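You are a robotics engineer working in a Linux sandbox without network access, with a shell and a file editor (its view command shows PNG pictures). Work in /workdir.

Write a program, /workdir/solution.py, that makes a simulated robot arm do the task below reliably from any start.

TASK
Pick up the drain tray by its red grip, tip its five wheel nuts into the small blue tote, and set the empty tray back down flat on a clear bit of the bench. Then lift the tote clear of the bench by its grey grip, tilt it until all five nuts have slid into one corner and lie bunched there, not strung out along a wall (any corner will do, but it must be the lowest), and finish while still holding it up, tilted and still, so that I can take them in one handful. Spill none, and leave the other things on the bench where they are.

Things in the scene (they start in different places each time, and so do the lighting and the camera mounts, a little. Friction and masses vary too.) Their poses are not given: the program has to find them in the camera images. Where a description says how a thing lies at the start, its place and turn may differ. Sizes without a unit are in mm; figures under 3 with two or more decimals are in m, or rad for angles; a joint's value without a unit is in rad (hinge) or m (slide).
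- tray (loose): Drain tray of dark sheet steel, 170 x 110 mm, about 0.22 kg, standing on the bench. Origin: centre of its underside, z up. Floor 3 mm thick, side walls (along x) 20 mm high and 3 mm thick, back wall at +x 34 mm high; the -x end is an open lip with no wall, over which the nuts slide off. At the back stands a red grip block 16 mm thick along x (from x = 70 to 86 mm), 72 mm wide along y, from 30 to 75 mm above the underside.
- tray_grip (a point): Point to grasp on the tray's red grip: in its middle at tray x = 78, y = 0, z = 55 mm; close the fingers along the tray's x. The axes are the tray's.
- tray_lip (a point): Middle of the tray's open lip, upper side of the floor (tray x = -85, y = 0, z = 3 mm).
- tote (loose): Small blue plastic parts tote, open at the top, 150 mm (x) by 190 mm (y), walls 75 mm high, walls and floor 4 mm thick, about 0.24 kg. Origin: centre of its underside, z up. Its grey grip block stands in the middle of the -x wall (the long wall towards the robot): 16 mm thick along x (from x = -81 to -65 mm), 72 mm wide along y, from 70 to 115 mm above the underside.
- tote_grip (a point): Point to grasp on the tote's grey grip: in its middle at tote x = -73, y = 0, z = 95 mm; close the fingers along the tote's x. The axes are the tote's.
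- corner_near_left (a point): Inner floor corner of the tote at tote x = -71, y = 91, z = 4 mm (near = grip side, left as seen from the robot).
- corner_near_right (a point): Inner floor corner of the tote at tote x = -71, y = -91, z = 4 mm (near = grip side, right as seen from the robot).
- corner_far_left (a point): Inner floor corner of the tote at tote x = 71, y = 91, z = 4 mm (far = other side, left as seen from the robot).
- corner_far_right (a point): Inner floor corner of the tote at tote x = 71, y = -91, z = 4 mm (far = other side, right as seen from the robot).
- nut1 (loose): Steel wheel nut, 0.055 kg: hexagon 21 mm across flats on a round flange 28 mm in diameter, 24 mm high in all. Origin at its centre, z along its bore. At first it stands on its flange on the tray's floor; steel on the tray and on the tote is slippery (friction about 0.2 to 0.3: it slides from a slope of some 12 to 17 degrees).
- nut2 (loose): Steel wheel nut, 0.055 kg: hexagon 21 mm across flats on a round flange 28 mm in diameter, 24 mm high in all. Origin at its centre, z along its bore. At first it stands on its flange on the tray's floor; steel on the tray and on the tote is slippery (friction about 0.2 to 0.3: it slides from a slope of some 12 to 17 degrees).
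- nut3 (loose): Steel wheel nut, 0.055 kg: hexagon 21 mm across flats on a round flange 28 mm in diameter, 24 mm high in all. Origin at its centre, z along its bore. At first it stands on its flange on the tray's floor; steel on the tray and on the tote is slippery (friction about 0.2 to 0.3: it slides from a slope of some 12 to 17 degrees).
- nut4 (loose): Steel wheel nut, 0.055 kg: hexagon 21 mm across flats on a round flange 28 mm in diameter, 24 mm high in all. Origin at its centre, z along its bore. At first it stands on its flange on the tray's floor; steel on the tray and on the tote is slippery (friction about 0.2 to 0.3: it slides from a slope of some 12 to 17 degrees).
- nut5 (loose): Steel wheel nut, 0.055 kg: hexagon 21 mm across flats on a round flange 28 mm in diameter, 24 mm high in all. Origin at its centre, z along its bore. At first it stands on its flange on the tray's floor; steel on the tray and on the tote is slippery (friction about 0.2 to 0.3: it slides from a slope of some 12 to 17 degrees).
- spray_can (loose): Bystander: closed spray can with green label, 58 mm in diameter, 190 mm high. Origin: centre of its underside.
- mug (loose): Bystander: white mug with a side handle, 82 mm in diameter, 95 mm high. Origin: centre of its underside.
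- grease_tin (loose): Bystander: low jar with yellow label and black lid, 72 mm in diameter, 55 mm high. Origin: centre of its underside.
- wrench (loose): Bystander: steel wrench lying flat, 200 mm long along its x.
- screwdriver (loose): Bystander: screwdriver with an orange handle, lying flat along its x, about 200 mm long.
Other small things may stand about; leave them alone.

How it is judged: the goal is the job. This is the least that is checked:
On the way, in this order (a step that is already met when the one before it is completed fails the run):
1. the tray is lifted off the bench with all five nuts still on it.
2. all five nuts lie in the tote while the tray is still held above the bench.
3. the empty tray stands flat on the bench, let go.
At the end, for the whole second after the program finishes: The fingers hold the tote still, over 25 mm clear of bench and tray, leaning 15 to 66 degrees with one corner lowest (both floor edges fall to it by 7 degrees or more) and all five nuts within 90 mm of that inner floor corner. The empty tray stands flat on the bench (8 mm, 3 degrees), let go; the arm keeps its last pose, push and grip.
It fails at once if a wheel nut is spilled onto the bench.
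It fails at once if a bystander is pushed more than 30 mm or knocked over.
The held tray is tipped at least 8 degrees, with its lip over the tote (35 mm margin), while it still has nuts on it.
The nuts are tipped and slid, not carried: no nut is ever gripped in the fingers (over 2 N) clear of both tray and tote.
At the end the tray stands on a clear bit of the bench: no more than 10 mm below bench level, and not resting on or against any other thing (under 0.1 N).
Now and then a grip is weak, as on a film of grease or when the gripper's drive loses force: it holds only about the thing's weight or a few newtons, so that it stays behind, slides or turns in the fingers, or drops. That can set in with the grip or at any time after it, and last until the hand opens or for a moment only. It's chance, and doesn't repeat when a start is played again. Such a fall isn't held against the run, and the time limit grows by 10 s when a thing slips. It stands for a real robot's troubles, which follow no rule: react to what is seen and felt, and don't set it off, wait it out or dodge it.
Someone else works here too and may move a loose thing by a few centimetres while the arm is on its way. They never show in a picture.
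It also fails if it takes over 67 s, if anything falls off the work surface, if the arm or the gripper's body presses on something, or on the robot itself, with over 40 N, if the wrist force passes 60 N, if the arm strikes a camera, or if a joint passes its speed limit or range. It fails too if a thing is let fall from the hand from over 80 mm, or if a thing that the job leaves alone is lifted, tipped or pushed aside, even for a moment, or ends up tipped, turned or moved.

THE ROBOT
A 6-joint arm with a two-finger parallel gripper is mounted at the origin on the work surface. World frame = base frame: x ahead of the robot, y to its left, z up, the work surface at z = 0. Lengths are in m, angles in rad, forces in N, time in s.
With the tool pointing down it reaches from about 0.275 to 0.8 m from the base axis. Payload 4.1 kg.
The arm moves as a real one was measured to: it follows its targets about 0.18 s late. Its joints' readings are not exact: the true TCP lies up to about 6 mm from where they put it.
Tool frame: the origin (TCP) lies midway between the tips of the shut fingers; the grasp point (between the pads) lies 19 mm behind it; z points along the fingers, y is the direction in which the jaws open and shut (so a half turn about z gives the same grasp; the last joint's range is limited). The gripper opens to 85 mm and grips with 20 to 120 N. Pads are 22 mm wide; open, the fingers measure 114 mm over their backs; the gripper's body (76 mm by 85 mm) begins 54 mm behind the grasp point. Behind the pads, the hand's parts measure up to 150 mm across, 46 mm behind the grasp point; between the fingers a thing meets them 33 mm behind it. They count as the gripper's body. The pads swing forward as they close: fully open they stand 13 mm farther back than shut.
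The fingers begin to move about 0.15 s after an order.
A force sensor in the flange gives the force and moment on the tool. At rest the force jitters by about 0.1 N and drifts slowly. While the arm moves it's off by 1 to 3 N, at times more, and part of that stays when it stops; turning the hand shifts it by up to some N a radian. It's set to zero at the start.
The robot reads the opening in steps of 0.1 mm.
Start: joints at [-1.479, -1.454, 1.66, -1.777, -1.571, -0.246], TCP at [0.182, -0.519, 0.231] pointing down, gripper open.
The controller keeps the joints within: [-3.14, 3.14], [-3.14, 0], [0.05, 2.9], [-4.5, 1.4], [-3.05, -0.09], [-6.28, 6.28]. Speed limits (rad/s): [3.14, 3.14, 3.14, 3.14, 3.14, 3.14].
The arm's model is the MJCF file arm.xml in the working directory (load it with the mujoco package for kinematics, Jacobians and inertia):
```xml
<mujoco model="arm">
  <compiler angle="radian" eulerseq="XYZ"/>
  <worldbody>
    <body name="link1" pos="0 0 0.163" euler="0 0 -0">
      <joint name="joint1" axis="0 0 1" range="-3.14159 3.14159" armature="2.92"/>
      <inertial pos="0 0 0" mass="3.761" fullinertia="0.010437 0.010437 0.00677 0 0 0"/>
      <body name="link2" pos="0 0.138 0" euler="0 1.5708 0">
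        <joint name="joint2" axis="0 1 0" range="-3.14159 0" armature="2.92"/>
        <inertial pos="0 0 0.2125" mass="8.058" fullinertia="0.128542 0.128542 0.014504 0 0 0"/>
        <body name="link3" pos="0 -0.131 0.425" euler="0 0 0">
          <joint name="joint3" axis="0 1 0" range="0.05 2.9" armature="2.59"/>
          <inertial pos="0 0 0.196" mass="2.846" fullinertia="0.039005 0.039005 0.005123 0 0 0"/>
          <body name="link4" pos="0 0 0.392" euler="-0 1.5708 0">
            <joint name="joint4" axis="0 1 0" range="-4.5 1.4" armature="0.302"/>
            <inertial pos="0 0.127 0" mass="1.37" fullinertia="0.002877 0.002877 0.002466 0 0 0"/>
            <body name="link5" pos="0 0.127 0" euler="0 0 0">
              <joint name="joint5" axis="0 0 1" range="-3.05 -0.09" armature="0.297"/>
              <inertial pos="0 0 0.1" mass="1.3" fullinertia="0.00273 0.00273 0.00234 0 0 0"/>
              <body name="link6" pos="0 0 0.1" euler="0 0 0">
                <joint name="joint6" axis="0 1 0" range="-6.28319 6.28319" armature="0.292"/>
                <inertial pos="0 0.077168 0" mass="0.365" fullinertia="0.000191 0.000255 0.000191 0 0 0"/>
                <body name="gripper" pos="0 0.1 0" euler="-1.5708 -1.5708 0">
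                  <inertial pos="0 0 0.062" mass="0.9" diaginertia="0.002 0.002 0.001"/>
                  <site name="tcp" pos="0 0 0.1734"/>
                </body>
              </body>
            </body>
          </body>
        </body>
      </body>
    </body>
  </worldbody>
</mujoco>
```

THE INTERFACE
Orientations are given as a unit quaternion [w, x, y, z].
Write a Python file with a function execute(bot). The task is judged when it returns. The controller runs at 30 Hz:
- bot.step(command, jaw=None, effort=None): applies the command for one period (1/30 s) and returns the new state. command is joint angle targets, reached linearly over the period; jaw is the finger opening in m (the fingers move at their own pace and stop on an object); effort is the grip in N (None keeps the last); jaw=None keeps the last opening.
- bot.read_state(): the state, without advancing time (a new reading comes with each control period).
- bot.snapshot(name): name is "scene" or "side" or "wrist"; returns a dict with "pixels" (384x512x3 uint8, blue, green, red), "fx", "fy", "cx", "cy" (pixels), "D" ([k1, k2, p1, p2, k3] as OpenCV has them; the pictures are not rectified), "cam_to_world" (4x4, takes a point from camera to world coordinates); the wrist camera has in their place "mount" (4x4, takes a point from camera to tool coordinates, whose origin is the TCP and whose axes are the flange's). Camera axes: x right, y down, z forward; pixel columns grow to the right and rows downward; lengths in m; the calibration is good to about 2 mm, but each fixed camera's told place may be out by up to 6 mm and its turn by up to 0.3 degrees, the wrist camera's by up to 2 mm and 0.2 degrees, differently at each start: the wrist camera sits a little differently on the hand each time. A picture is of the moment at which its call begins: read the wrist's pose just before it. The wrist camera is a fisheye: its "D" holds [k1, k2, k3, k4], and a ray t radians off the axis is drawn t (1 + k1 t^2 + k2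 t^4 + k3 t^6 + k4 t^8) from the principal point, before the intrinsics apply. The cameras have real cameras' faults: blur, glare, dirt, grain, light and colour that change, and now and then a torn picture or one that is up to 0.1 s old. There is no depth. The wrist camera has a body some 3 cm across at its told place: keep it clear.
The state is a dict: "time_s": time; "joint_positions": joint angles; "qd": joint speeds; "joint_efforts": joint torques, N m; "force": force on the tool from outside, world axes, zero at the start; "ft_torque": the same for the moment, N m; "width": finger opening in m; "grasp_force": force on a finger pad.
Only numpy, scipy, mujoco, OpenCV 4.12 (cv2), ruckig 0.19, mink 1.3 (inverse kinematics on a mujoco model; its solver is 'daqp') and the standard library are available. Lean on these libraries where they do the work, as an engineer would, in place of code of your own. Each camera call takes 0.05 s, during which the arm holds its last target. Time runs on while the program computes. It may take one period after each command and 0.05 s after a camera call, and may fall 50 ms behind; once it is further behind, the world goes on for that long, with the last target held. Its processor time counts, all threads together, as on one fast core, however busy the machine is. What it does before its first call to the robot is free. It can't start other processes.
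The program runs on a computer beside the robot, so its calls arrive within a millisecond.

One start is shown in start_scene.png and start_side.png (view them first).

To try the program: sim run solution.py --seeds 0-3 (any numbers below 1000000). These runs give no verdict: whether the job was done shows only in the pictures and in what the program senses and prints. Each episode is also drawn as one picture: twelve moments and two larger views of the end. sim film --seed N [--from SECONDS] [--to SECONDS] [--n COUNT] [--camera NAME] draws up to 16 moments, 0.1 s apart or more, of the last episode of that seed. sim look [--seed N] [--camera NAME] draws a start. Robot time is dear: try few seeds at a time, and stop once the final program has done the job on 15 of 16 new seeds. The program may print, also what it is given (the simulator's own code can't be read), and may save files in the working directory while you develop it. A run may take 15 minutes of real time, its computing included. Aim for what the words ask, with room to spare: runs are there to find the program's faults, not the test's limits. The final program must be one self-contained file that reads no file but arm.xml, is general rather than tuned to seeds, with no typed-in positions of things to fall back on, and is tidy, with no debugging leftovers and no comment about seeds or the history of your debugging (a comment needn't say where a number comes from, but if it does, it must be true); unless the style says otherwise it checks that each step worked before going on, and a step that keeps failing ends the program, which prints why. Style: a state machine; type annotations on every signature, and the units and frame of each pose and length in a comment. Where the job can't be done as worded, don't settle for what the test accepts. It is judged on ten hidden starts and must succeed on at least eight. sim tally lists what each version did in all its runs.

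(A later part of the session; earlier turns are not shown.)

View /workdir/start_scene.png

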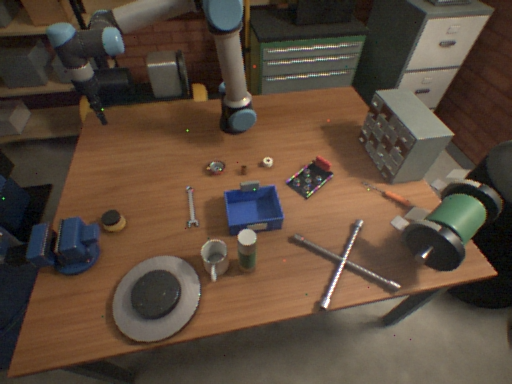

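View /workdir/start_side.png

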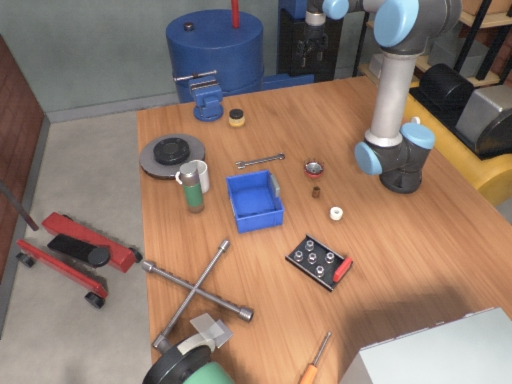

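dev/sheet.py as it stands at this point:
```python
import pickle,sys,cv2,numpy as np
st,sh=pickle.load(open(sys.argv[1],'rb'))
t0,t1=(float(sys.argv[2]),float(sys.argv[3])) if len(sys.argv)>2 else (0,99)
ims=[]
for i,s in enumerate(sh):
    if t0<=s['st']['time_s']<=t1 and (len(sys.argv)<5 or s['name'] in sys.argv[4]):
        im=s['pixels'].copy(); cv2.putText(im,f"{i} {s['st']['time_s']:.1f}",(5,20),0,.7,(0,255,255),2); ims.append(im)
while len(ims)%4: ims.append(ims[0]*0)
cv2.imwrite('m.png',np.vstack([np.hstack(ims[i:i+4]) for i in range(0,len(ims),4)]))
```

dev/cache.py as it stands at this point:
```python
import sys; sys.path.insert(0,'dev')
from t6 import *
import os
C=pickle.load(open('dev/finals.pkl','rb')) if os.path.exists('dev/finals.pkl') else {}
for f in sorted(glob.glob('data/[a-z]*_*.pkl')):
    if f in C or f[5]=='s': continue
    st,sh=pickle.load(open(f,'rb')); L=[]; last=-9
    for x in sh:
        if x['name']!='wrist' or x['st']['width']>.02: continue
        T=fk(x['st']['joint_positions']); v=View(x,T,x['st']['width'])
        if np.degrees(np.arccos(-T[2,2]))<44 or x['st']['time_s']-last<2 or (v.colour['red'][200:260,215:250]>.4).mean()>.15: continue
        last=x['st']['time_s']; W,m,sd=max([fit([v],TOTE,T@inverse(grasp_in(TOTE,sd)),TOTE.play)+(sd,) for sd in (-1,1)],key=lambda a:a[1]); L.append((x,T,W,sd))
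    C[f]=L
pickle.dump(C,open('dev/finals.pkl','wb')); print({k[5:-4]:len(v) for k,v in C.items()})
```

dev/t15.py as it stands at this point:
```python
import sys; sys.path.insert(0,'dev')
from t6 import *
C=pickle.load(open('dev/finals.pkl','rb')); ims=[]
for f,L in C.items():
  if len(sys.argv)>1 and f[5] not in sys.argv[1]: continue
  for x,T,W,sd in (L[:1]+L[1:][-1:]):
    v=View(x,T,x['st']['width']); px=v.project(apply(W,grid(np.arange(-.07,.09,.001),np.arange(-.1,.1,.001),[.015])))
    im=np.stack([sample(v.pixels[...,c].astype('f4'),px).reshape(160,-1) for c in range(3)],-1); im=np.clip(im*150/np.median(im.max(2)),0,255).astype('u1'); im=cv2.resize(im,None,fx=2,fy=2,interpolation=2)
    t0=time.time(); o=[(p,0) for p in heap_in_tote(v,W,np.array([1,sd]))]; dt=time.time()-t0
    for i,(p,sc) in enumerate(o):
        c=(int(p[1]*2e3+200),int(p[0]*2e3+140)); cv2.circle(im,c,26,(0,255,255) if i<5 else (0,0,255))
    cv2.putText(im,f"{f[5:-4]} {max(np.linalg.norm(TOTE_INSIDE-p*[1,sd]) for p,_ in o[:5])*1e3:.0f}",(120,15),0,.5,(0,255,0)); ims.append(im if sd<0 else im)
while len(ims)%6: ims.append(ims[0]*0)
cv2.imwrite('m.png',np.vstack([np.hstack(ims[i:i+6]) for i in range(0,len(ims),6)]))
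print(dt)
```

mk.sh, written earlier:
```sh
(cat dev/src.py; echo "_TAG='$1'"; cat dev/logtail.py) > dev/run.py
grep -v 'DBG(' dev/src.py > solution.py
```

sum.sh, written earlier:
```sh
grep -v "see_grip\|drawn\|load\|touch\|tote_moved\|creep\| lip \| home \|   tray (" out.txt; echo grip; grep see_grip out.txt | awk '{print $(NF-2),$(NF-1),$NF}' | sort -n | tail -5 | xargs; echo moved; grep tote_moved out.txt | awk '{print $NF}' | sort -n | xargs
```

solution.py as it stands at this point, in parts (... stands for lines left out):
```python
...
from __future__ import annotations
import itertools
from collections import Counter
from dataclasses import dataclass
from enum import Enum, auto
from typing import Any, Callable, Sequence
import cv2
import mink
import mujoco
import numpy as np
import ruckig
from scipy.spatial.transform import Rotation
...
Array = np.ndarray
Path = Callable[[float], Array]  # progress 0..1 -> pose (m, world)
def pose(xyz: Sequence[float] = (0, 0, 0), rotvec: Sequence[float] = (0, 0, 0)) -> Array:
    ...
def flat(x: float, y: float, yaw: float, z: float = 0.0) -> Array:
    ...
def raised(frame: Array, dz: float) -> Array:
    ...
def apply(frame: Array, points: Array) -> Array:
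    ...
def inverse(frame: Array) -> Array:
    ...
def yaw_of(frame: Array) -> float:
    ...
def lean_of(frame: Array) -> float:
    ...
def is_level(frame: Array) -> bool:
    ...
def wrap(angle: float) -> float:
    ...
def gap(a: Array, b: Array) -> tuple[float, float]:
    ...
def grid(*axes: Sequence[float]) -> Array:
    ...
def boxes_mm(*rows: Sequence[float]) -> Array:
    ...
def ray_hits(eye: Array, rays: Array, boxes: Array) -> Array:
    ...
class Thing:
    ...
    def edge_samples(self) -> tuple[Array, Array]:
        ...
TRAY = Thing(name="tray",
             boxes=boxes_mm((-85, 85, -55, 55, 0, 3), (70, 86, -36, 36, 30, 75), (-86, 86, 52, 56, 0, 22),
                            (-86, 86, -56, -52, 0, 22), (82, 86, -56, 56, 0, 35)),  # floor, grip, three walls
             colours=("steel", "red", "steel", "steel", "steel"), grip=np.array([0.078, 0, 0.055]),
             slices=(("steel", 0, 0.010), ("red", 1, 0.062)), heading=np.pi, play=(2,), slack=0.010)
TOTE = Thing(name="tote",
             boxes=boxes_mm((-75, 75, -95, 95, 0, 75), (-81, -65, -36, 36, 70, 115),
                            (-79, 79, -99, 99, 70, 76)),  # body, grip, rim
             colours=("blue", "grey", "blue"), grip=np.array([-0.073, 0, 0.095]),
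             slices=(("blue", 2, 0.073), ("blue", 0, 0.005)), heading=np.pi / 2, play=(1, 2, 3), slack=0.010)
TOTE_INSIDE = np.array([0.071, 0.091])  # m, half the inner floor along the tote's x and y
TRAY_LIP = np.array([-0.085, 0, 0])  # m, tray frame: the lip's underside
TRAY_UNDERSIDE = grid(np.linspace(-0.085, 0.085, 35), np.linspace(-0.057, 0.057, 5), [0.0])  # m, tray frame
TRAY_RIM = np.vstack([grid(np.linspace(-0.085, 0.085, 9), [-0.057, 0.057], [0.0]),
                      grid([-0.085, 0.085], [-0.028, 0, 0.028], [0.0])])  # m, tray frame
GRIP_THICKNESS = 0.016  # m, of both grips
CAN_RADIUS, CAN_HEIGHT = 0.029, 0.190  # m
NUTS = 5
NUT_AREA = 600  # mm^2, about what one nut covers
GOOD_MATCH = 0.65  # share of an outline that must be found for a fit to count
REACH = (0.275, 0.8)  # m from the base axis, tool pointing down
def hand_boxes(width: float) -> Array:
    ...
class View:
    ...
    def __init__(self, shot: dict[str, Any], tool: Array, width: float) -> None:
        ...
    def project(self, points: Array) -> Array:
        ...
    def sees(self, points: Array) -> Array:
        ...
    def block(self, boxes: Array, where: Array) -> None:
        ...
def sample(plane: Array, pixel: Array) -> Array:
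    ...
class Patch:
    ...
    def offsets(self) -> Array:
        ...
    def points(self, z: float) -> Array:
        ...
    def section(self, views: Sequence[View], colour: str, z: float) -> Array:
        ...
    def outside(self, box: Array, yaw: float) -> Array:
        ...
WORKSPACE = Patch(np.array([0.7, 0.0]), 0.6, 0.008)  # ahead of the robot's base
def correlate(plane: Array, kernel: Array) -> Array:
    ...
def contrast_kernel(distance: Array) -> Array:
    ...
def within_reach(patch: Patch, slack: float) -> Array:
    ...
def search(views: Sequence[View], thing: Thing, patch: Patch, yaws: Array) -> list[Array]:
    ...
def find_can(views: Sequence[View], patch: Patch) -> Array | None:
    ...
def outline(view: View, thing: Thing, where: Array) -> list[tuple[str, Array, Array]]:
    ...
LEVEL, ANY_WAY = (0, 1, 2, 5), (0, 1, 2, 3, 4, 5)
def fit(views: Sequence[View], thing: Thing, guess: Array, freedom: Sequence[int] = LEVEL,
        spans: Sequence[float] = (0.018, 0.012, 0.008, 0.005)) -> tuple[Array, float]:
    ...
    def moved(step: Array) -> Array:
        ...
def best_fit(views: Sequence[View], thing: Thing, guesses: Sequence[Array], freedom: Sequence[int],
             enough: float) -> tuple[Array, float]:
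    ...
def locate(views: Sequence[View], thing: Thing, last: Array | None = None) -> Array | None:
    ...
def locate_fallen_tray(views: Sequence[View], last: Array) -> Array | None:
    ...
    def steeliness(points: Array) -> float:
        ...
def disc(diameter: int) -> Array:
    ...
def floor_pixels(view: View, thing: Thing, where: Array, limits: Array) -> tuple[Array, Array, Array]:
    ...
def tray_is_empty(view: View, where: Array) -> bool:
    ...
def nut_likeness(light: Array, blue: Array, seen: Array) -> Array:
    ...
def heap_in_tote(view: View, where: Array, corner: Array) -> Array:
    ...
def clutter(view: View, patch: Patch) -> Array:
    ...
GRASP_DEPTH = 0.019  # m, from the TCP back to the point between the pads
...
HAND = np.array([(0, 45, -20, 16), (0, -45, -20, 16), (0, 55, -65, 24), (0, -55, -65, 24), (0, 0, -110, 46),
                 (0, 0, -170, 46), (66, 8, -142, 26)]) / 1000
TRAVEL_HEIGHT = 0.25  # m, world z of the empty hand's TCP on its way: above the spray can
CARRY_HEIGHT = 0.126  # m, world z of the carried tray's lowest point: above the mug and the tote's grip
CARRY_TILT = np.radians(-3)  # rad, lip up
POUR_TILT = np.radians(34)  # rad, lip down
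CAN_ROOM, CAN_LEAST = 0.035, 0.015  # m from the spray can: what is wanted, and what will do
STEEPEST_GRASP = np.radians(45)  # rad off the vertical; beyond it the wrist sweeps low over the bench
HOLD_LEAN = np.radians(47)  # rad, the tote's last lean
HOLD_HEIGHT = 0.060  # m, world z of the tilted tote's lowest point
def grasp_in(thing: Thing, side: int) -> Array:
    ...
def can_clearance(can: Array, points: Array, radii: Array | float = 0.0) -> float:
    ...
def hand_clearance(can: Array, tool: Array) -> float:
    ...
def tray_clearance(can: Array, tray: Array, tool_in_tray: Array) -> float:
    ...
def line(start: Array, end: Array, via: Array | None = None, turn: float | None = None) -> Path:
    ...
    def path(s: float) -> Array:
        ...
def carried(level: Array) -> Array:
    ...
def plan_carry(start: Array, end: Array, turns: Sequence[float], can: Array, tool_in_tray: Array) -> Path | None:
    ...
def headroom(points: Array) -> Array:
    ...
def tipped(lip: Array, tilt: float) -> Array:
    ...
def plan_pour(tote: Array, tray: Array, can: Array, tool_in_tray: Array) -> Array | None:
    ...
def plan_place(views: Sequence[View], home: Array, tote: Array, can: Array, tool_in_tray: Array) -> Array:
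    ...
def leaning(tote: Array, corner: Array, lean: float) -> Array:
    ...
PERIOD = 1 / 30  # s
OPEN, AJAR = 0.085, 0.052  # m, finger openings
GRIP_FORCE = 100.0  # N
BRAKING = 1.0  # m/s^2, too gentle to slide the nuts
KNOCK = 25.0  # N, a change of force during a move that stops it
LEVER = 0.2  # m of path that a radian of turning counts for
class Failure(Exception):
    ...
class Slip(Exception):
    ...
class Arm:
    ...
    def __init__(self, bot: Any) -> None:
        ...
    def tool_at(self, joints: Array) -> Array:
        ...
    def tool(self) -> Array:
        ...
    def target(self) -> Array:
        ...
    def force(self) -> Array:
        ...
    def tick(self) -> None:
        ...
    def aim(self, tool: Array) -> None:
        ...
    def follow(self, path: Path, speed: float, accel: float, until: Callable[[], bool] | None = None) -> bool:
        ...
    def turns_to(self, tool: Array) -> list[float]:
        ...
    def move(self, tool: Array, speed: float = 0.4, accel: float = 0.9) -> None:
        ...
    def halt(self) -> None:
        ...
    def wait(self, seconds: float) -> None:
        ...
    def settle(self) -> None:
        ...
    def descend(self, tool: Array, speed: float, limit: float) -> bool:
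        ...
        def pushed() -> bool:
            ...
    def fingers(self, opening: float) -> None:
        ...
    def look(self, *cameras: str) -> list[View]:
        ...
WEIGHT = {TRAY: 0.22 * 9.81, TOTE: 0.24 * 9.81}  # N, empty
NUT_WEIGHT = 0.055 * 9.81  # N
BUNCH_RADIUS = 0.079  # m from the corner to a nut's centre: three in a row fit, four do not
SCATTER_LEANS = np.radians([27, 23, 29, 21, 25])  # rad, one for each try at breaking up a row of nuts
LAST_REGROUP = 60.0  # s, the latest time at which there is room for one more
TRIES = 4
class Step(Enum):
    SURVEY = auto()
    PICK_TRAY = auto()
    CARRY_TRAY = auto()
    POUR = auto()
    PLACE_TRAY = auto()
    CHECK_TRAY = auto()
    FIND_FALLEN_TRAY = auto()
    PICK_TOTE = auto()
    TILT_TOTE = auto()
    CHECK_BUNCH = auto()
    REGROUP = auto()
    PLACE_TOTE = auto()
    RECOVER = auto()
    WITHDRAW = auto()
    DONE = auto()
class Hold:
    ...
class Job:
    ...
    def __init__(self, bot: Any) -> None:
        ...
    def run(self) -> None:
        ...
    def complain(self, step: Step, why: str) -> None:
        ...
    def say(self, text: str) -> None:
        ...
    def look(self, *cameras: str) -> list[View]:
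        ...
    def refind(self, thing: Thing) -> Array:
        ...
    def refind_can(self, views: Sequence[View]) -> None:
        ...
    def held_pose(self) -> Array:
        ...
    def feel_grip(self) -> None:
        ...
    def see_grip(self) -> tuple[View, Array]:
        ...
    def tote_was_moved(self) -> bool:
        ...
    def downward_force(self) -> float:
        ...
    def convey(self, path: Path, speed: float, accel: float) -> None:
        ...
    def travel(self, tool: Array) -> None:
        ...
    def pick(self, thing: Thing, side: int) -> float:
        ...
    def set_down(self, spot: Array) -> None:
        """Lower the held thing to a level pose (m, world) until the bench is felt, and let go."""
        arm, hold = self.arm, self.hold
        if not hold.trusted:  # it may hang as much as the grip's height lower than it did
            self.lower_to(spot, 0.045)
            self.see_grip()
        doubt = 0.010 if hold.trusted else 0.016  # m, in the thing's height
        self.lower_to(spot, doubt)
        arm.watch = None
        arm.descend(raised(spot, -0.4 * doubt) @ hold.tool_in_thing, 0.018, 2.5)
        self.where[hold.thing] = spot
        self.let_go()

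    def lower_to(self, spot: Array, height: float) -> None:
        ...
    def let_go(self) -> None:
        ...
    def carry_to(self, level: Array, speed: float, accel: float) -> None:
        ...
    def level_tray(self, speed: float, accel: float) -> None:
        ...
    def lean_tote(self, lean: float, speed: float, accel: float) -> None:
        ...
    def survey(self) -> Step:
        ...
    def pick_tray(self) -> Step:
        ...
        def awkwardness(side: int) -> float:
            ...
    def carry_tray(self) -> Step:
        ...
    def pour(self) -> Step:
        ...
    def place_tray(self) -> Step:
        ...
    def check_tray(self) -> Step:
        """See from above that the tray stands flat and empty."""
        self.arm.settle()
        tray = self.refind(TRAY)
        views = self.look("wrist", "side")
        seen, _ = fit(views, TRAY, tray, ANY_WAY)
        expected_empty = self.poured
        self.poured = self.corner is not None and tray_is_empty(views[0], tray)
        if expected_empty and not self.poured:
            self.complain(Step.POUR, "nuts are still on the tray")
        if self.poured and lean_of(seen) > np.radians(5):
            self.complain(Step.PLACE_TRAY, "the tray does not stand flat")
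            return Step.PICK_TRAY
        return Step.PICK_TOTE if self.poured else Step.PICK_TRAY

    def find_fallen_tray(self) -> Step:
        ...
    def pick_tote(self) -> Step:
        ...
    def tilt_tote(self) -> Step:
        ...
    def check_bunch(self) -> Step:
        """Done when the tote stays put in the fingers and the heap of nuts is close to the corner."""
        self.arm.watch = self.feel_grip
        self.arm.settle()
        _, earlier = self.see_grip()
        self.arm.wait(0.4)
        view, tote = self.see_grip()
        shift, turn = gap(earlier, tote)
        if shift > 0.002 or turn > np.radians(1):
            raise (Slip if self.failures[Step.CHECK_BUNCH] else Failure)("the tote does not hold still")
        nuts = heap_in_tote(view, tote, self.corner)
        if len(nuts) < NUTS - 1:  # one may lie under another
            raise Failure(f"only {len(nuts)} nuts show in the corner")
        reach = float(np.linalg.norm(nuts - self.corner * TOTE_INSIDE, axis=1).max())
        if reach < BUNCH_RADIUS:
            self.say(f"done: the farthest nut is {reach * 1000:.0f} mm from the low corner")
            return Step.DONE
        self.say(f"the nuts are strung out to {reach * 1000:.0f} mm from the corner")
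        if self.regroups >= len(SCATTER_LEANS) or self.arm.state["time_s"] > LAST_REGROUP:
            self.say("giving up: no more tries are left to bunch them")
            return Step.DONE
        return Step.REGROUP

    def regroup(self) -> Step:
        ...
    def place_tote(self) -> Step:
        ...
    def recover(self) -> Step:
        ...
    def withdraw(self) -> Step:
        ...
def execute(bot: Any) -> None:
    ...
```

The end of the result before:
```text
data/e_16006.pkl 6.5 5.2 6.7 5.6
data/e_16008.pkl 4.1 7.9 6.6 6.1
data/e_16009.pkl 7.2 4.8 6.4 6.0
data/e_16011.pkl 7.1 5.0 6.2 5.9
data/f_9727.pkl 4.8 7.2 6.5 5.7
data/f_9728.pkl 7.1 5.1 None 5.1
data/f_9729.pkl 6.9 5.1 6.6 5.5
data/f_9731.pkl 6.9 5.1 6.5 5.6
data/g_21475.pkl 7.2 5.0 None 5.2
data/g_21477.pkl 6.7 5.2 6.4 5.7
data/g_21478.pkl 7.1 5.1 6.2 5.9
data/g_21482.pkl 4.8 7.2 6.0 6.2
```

```bash
cd /workdir && python - <<'EOF'
p='dev/src.py'; t=open(p).read()
old='''        views = self.look("wrist", "side")
        seen, _ = fit(views, TRAY, tray, ANY_WAY)
'''
new='''        view, = self.look("wrist")
        seen, _ = fit([view], TRAY, tray, ANY_WAY)
'''
assert old in t; t=t.replace(old,new).replace("tray_is_empty(views[0], tray)","tray_is_empty(view, tray)").replace("lean_of(seen) > np.radians(5)","lean_of(seen) > np.radians(4)")
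open(p,'w').write(t)
EOF
sed -n 66,80p out.txt; grep creep out.txt; python dev/sheet.py data/g_21478.pkl 39 45 wrist
```

View /workdir/m.png

```text
    [39.5 s]    load 6.133
    [39.5 s]    see_grip 1.300 0.300 1.000
    [42.6 s]    see_grip 0.900 1.200 0.980
    [43.1 s]    see_grip 3.200 3.500 0.980
    [43.1 s]    creep 6.123 2.233
    [43.1 s] CHECK_BUNCH: the tote does not hold still
    [43.2 s]    see_grip 3.300 3.600 0.980
    [43.7 s]    see_grip 3.300 3.500 0.980
    [43.7 s]    creep 0.048 0.034
    [43.7 s] done: the farthest nut is 60 mm from the low corner
    log data/g_21478.pkl
seed 40: ran (37.58 s, 0.37 s of it while the program computed)
  peaks (forces smoothed over 0.04 s; joint_speed as a share of its limit): {'wrist_N': 15.95, 'joint_speed': 0.51}
  printed:
    [ 8.0 s]    load 5.360
    [43.1 s]    creep 6.123 2.233
    [43.7 s]    creep 0.048 0.034
    [36.2 s]    creep 0.113 0.062
    [37.3 s]    creep 0.108 0.032
```

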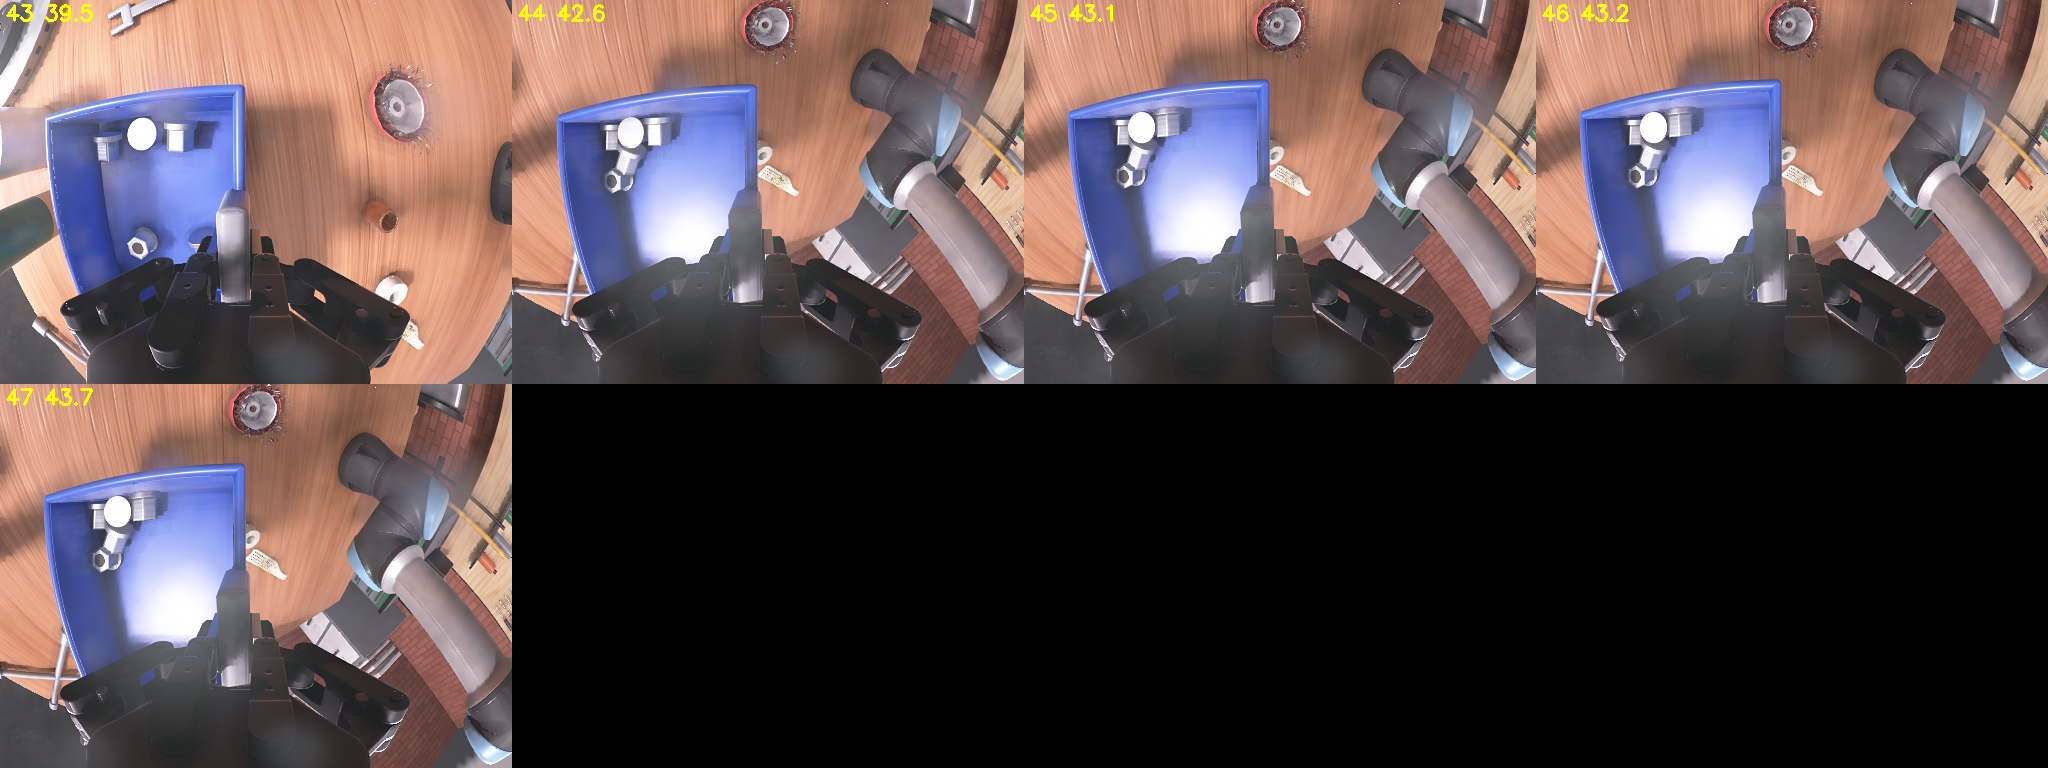

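```bash
cd /workdir && sh dev/mk.sh h && sed 's/if reach < BUNCH_RADIUS:/if reach < BUNCH_RADIUS and self.regroups >= 3:/' dev/run.py > dev/run_rg.py && (sim run dev/run.py --seeds 31 > out1.txt; sim run dev/run_rg.py --seeds 42-43 > out2.txt); cat out1.txt out2.txt > out.txt; sh dev/sum.sh
```

```text
seed 31: ran (48.16 s, 0.54 s of it while the program computed)
  peaks (forces smoothed over 0.04 s; joint_speed as a share of its limit): {'wrist_N': 23.7, 'joint_speed': 0.53}
  printed:
    [38.7 s] the nuts are strung out to 120 mm from the corner
    [42.8 s] the nuts are strung out to 87 mm from the corner
    [46.8 s] done: the farthest nut is 74 mm from the low corner
    log data/h_830.pkl
1 run
seed 42: ran (48.1 s, 0.2 s of it while the program computed)
  peaks (forces smoothed over 0.04 s; joint_speed as a share of its limit): {'wrist_N': 17.32, 'joint_speed': 0.56}
  printed:
    [34.5 s] the nuts are strung out to 63 mm from the corner
    [38.6 s] the nuts are strung out to 64 mm from the corner
    [42.6 s] the nuts are strung out to 70 mm from the corner
    [46.7 s] done: the farthest nut is 68 mm from the low corner
    log data/h_3456.pkl
seed 43: ran (48.79 s, 0.19 s of it while the program computed)
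  peaks (forces smoothed over 0.04 s; joint_speed as a share of its limit): {'wrist_N': 29.35, 'joint_speed': 0.51}
  printed:
    [35.0 s] the nuts are strung out to 70 mm from the corner
    [39.2 s] the nuts are strung out to 64 mm from the corner
    [43.2 s] the nuts are strung out to 86 mm from the corner
    [47.4 s] done: the farthest nut is 63 mm from the low corner
    log data/h_3457.pkl
2 run
grip
1.100 0.000 0.940 1.300 0.000 0.590 1.300 0.000 1.000 2.100 0.000 0.700 2.300 0.000 0.520
moved
0.200 0.500 0.600 0.600 0.700 0.800 0.900 1.100 2.000
```

```bash
cd /workdir && python dev/cache.py >/dev/null; python dev/t15.py h; ls -t pics | head -3; sim film --seed 43 --from 35 --to 39.2 --n 16 --camera side
```

View /workdir/m.png

```text
0.16240453720092773
film_43_43.png
film_43_42.png
film_41_31.png
picture: /workdir/pics/part_2_43.png
```

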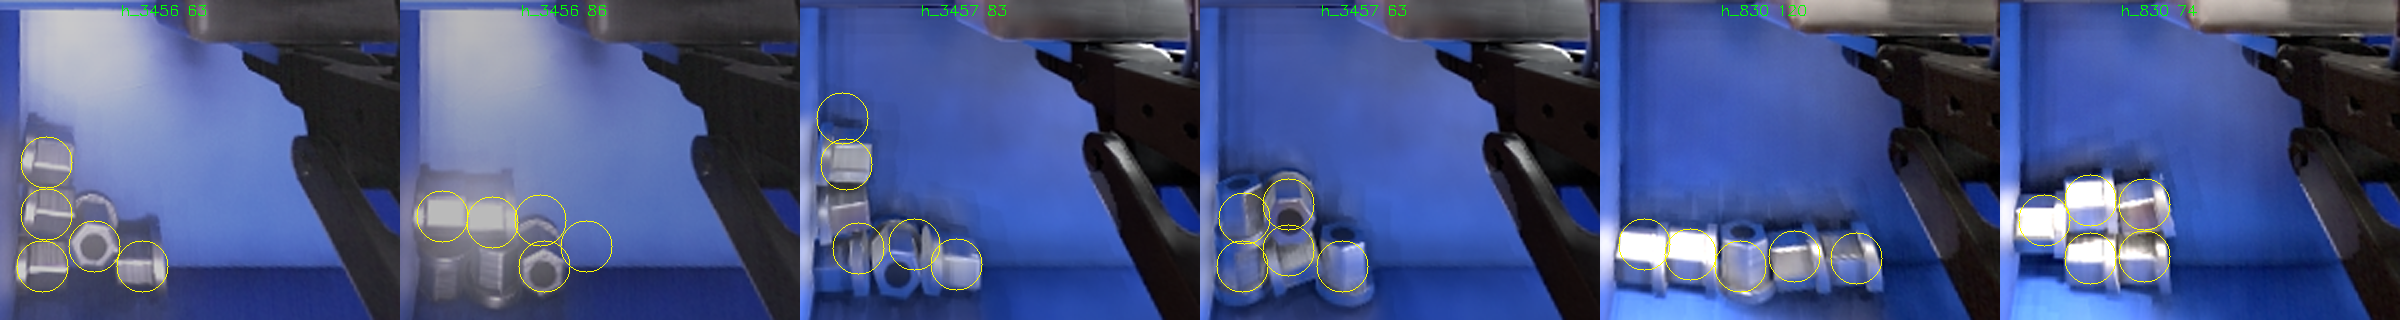

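View /workdir/pics/part_2_43.png

```bash
cd /workdir && python - <<'EOF'
import pickle,numpy as np
for f in ('h_3457','h_3456','h_830'):
    st,sh=pickle.load(open(f'data/{f}.pkl','rb'))
    t=np.array([s['time_s'] for s in st]);F=np.array([s['force'] for s in st]);n=np.linalg.norm(F,axis=1)
    print(f,[(round(t[i],1),F[i].round(1).tolist()) for i in np.argsort(-n)[:4]], 'max in regroup',n[t>35].max().round(1))
EOF
```

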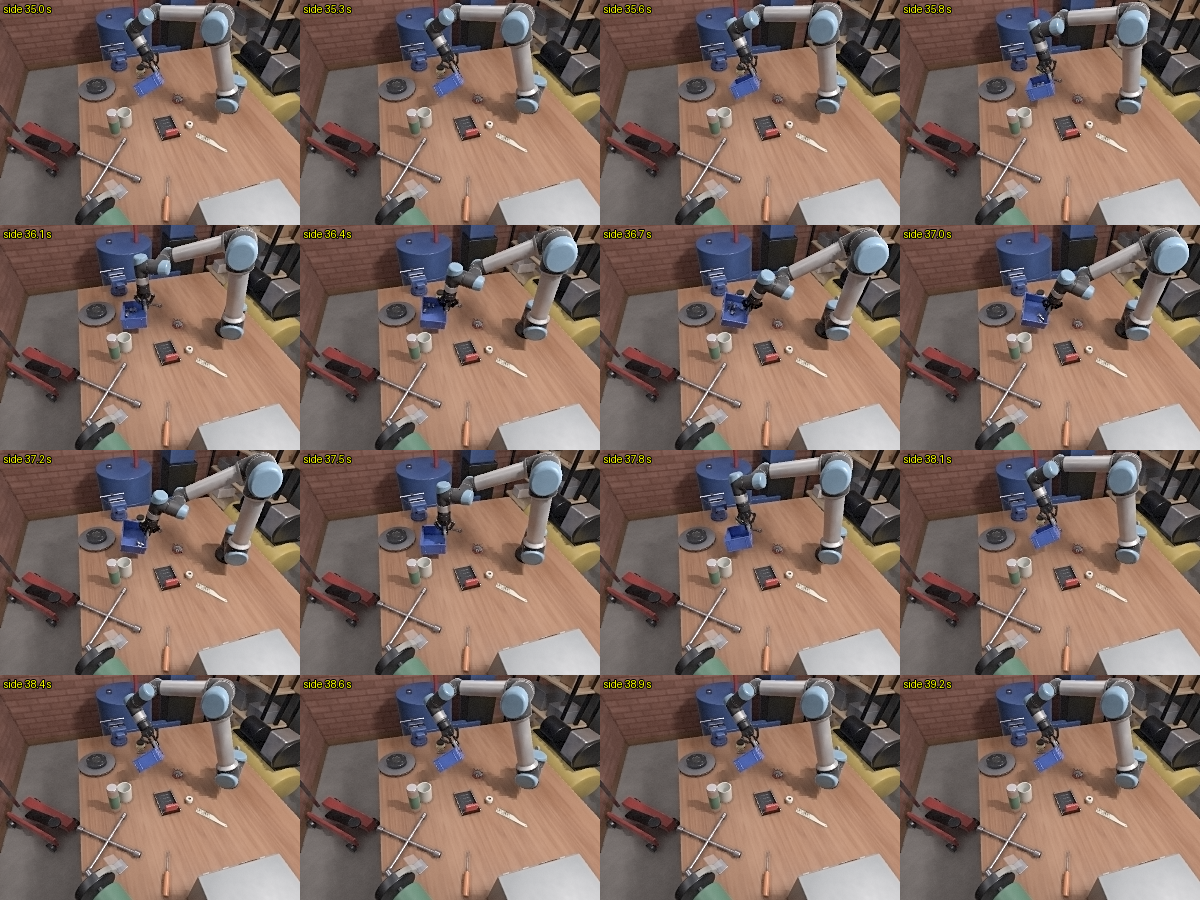

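```text
h_3457 [(np.float64(22.3), [-10.6, -0.8, 33.2]), (np.float64(22.2), [-10.1, -0.8, 29.8]), (np.float64(22.3), [-6.9, -0.8, 23.4]), (np.float64(22.2), [-9.1, -0.1, 22.3])] max in regroup 11.0
h_3456 [(np.float64(21.9), [-4.8, -1.2, 20.0]), (np.float64(21.9), [-4.8, -1.3, 18.3]), (np.float64(21.8), [-5.2, -0.7, 14.1]), (np.float64(22.0), [-3.0, -0.8, 13.8])] max in regroup 11.5
h_830 [(np.float64(25.8), [-8.9, -1.8, 26.2]), (np.float64(25.8), [-9.0, -1.2, 24.4]), (np.float64(25.8), [-9.5, -1.0, 19.8]), (np.float64(25.9), [-5.9, -1.0, 18.0])] max in regroup 15.5
```

```bash
cd /workdir && sed -i 's/hold.tool_in_thing, 0.018, 2.5)/hold.tool_in_thing, 0.012, 2.5)/' dev/src.py && sh dev/mk.sh i && python -m pyflakes solution.py; awk 'length>120' solution.py; grep -n -i "DBG\|seed" solution.py; md5sum solution.py; sim run solution.py --seeds 100-103 | tee fin1.txt
```

```text
6c6a09bfd8bf977ea4bb0baa2cb604fa  solution.py
seed 100: ran (50.77 s, 0.17 s of it while the program computed)
  peaks (forces smoothed over 0.04 s; joint_speed as a share of its limit): {'wrist_N': 10.63, 'joint_speed': 0.55}
  printed:
    [ 6.7 s] PICK_TRAY: the grip gave: 19 N at 15.7 mm
    [14.1 s] PICK_TRAY: the grip gave: 23 N at 15.7 mm
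    [49.4 s] done: the farthest nut is 61 mm from the low corner
seed 101: ran (55.21 s, 0.19 s of it while the program computed)
  peaks (forces smoothed over 0.04 s; joint_speed as a share of its limit): {'wrist_N': 9.72, 'joint_speed': 0.48}
  printed:
    [10.0 s] CARRY_TRAY: the grip gave: 20 N at 15.7 mm
    [43.3 s] PICK_TOTE: the grip gave: 33 N at 15.6 mm
    [53.9 s] done: the farthest nut is 72 mm from the low corner
seed 102: ran (46.1 s, 0.33 s of it while the program computed)
  peaks (forces smoothed over 0.04 s; joint_speed as a share of its limit): {'wrist_N': 19.46, 'joint_speed': 0.57}
  printed:
    [36.5 s] the nuts are strung out to 91 mm from the corner
    [40.7 s] the nuts are strung out to 93 mm from the corner
    [44.8 s] done: the farthest nut is 71 mm from the low corner
seed 103: ran (44.0 s, 0.28 s of it while the program computed)
  peaks (forces smoothed over 0.04 s; joint_speed as a share of its limit): {'wrist_N': 12.67, 'joint_speed': 0.76}; upsets: ['tote was moved 18 mm at 13.1 s']
  printed:
    [38.6 s] the nuts are strung out to 91 mm from the corner
    [42.6 s] done: the farthest nut is 65 mm from the low corner
seed 100 drawn, picture: /workdir/pics/film_47_100.png
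seed 101 drawn, picture: /workdir/pics/film_47_101.png
seed 102 drawn, picture: /workdir/pics/film_47_102.png
seed 103 drawn, picture: /workdir/pics/film_47_103.png
4 run
```

View /workdir/pics/film_47_100.png

View /workdir/pics/film_47_101.png

View /workdir/pics/film_47_102.png

View /workdir/pics/film_47_103.png

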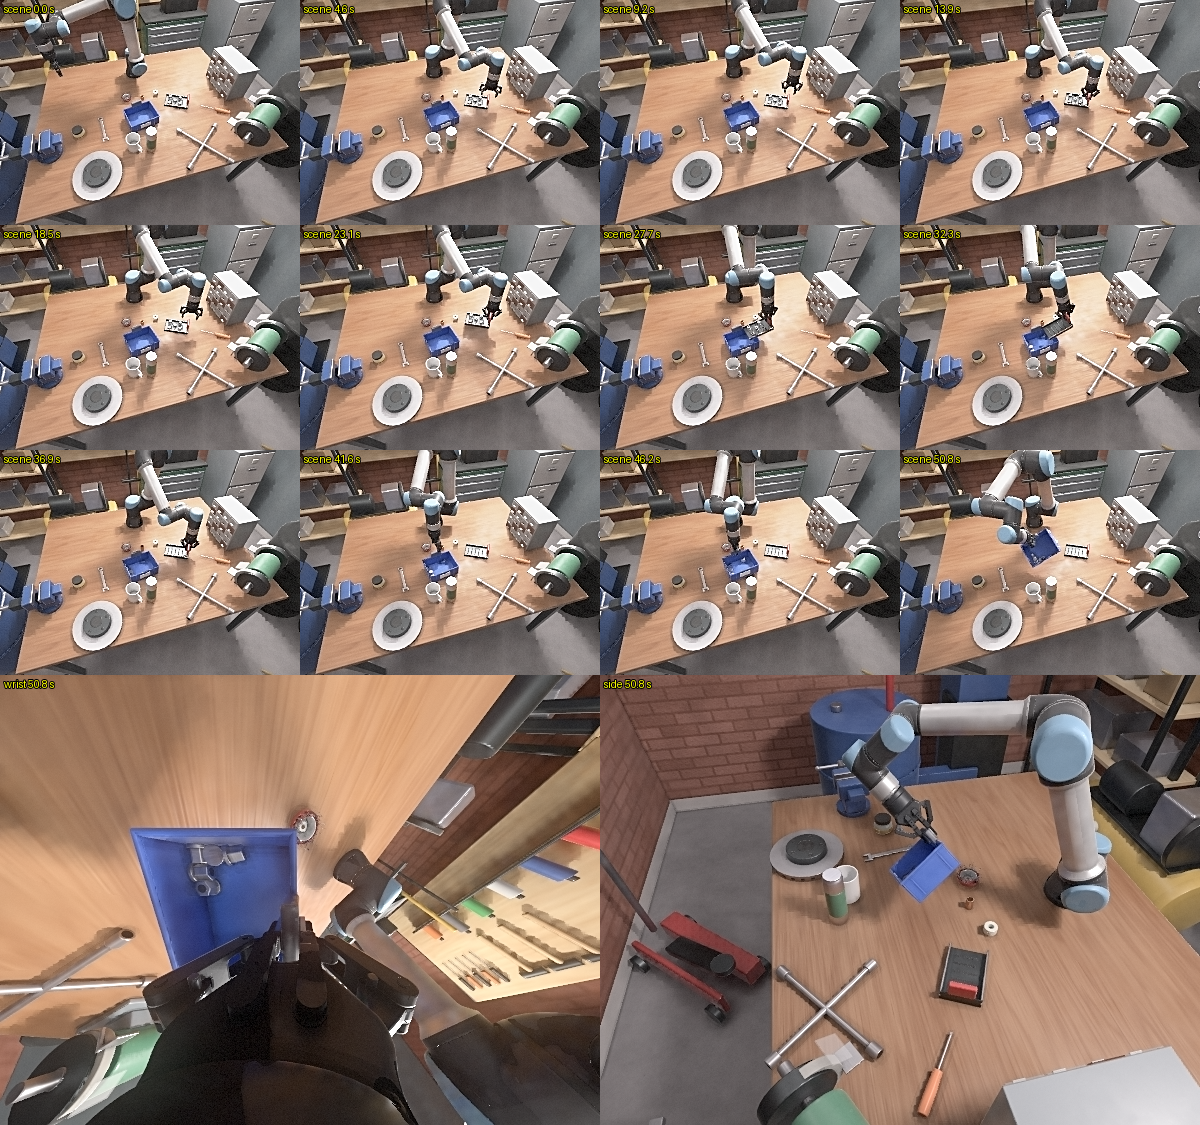

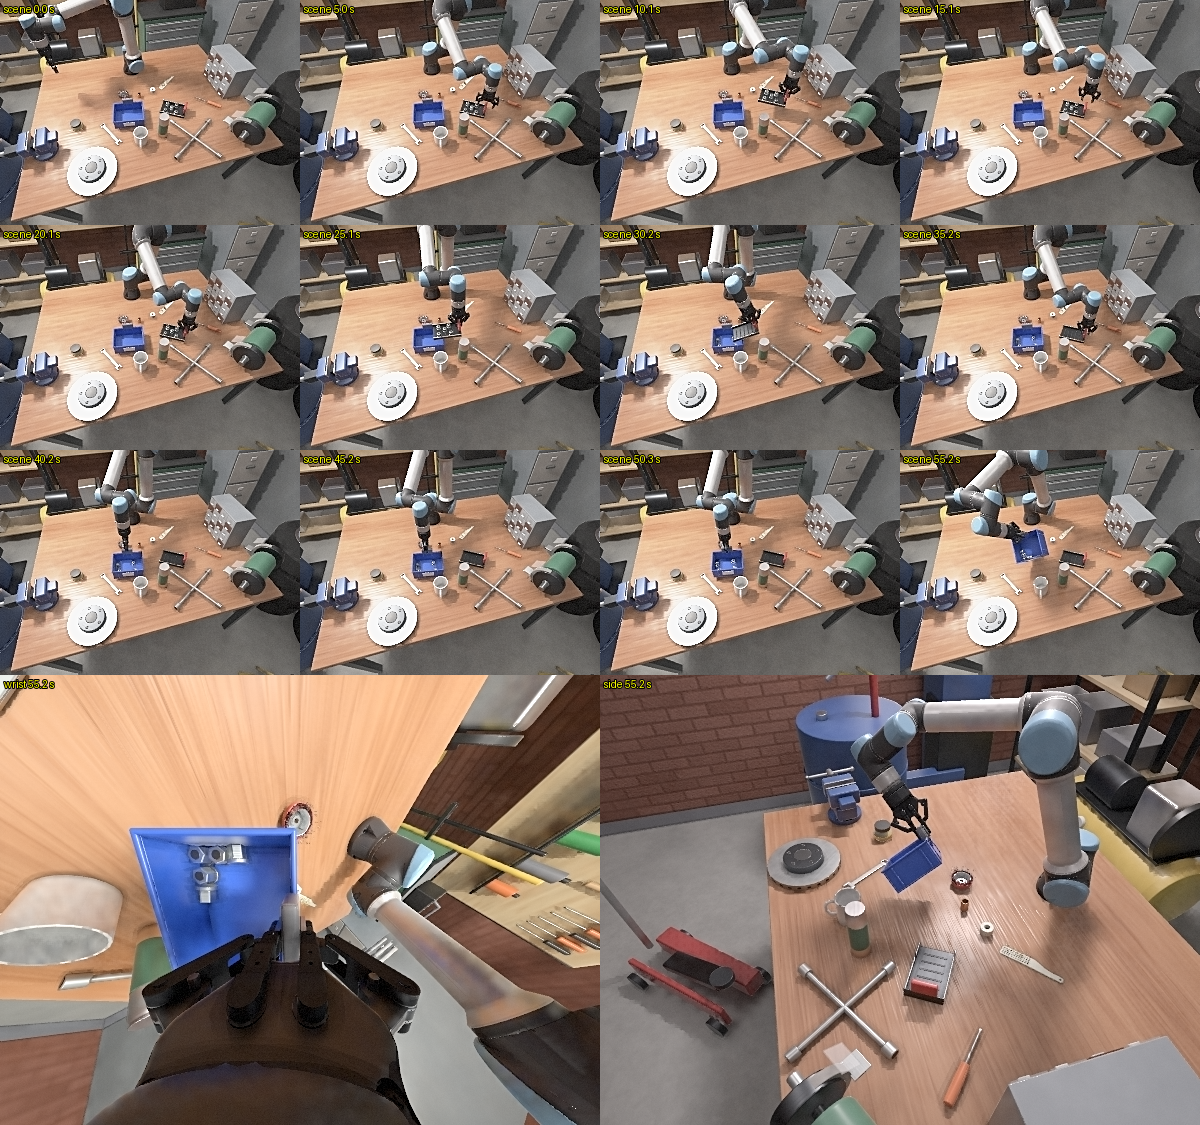

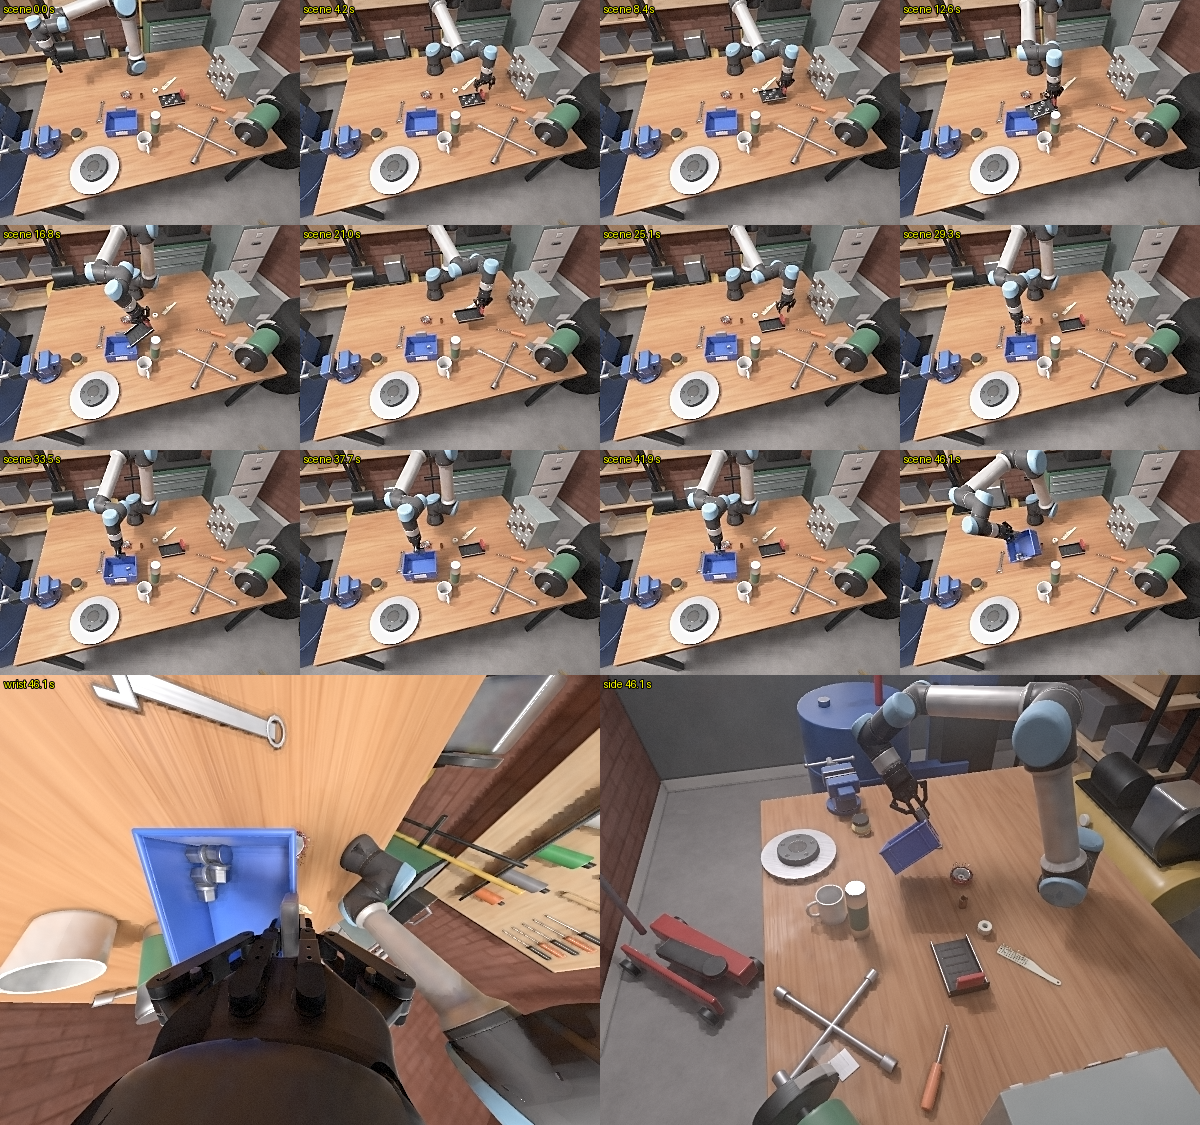

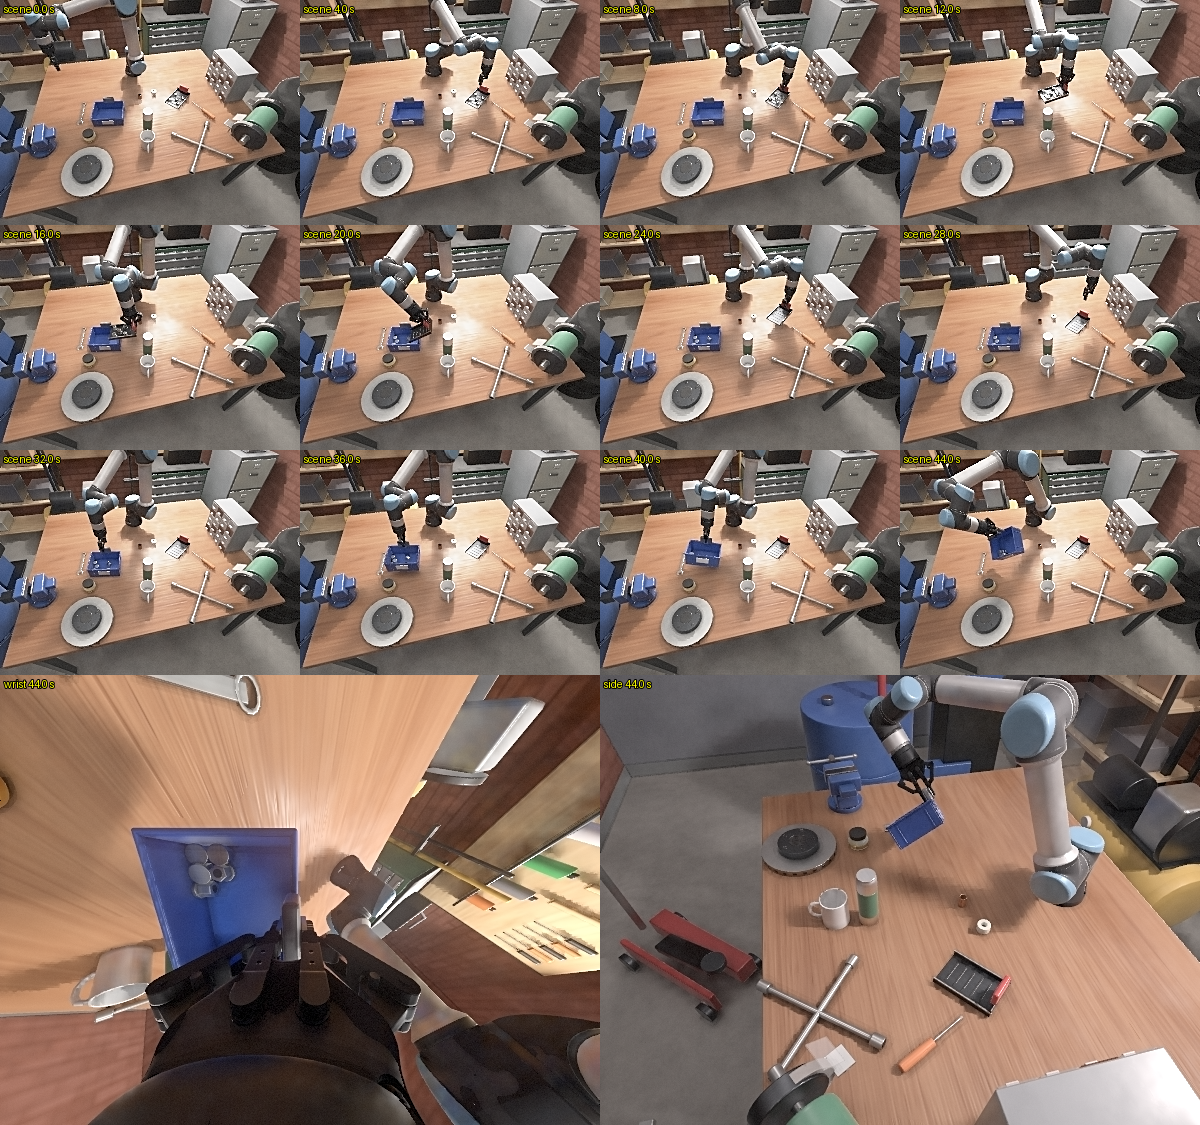

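```bash
cd /workdir && sim run solution.py --seeds 104-107 | tee fin2.txt; sim run solution.py --seeds 108-111 | tee fin3.txt
```

```text
seed 104: ran (40.48 s, 0.5 s of it while the program computed)
  peaks (forces smoothed over 0.04 s; joint_speed as a share of its limit): {'wrist_N': 9.0, 'joint_speed': 0.4}
  printed:
    [ 0.1 s] SURVEY: the spray can is not seen
    [39.1 s] done: the farthest nut is 67 mm from the low corner
seed 105: ran (36.14 s, 0.21 s of it while the program computed)
  peaks (forces smoothed over 0.04 s; joint_speed as a share of its limit): {'wrist_N': 11.89, 'joint_speed': 0.48}
  printed:
    [34.8 s] done: the farthest nut is 64 mm from the low corner
seed 106: ran (37.22 s, 0.22 s of it while the program computed)
  peaks (forces smoothed over 0.04 s; joint_speed as a share of its limit): {'wrist_N': 11.05, 'joint_speed': 0.52}
  printed:
    [35.9 s] done: the farthest nut is 63 mm from the low corner
seed 107: ran (52.9 s, 0.2 s of it while the program computed)
  peaks (forces smoothed over 0.04 s; joint_speed as a share of its limit): {'wrist_N': 12.99, 'joint_speed': 0.56}
  printed:
    [31.2 s] PICK_TOTE: the grip gave: 17 N at 15.9 mm
    [37.4 s] PICK_TOTE: the grip gave: 32 N at 15.6 mm
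    [47.5 s] the nuts are strung out to 83 mm from the corner
    [51.5 s] done: the farthest nut is 61 mm from the low corner
seed 104 drawn, picture: /workdir/pics/film_51_104.png
seed 105 drawn, picture: /workdir/pics/film_51_105.png
seed 106 drawn, picture: /workdir/pics/film_51_106.png
seed 107 drawn, picture: /workdir/pics/film_51_107.png
4 run
seed 108: ran (37.58 s, 0.21 s of it while the program computed)
  peaks (forces smoothed over 0.04 s; joint_speed as a share of its limit): {'wrist_N': 9.5, 'joint_speed': 0.51}; upsets: ['tote was moved 27 mm at 11.8 s']
  printed:
    [36.2 s] done: the farthest nut is 68 mm from the low corner
seed 109: ran (37.71 s, 0.26 s of it while the program computed)
  peaks (forces smoothed over 0.04 s; joint_speed as a share of its limit): {'wrist_N': 9.83, 'joint_speed': 0.46}
  printed:
    [36.4 s] done: the farthest nut is 68 mm from the low corner
seed 110: ran (36.2 s, 0.43 s of it while the program computed)
  peaks (forces smoothed over 0.04 s; joint_speed as a share of its limit): {'wrist_N': 9.64, 'joint_speed': 0.48}
  printed:
    [34.9 s] done: the farthest nut is 64 mm from the low corner
seed 111: ran (37.18 s, 0.22 s of it while the program computed)
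  peaks (forces smoothed over 0.04 s; joint_speed as a share of its limit): {'wrist_N': 12.18, 'joint_speed': 0.48}
  printed:
    [35.8 s] done: the farthest nut is 62 mm from the low corner
seed 108 drawn, picture: /workdir/pics/film_55_108.png
seed 109 drawn, picture: /workdir/pics/film_55_109.png
seed 110 drawn, picture: /workdir/pics/film_55_110.png
seed 111 drawn, picture: /workdir/pics/film_55_111.png
4 run
```

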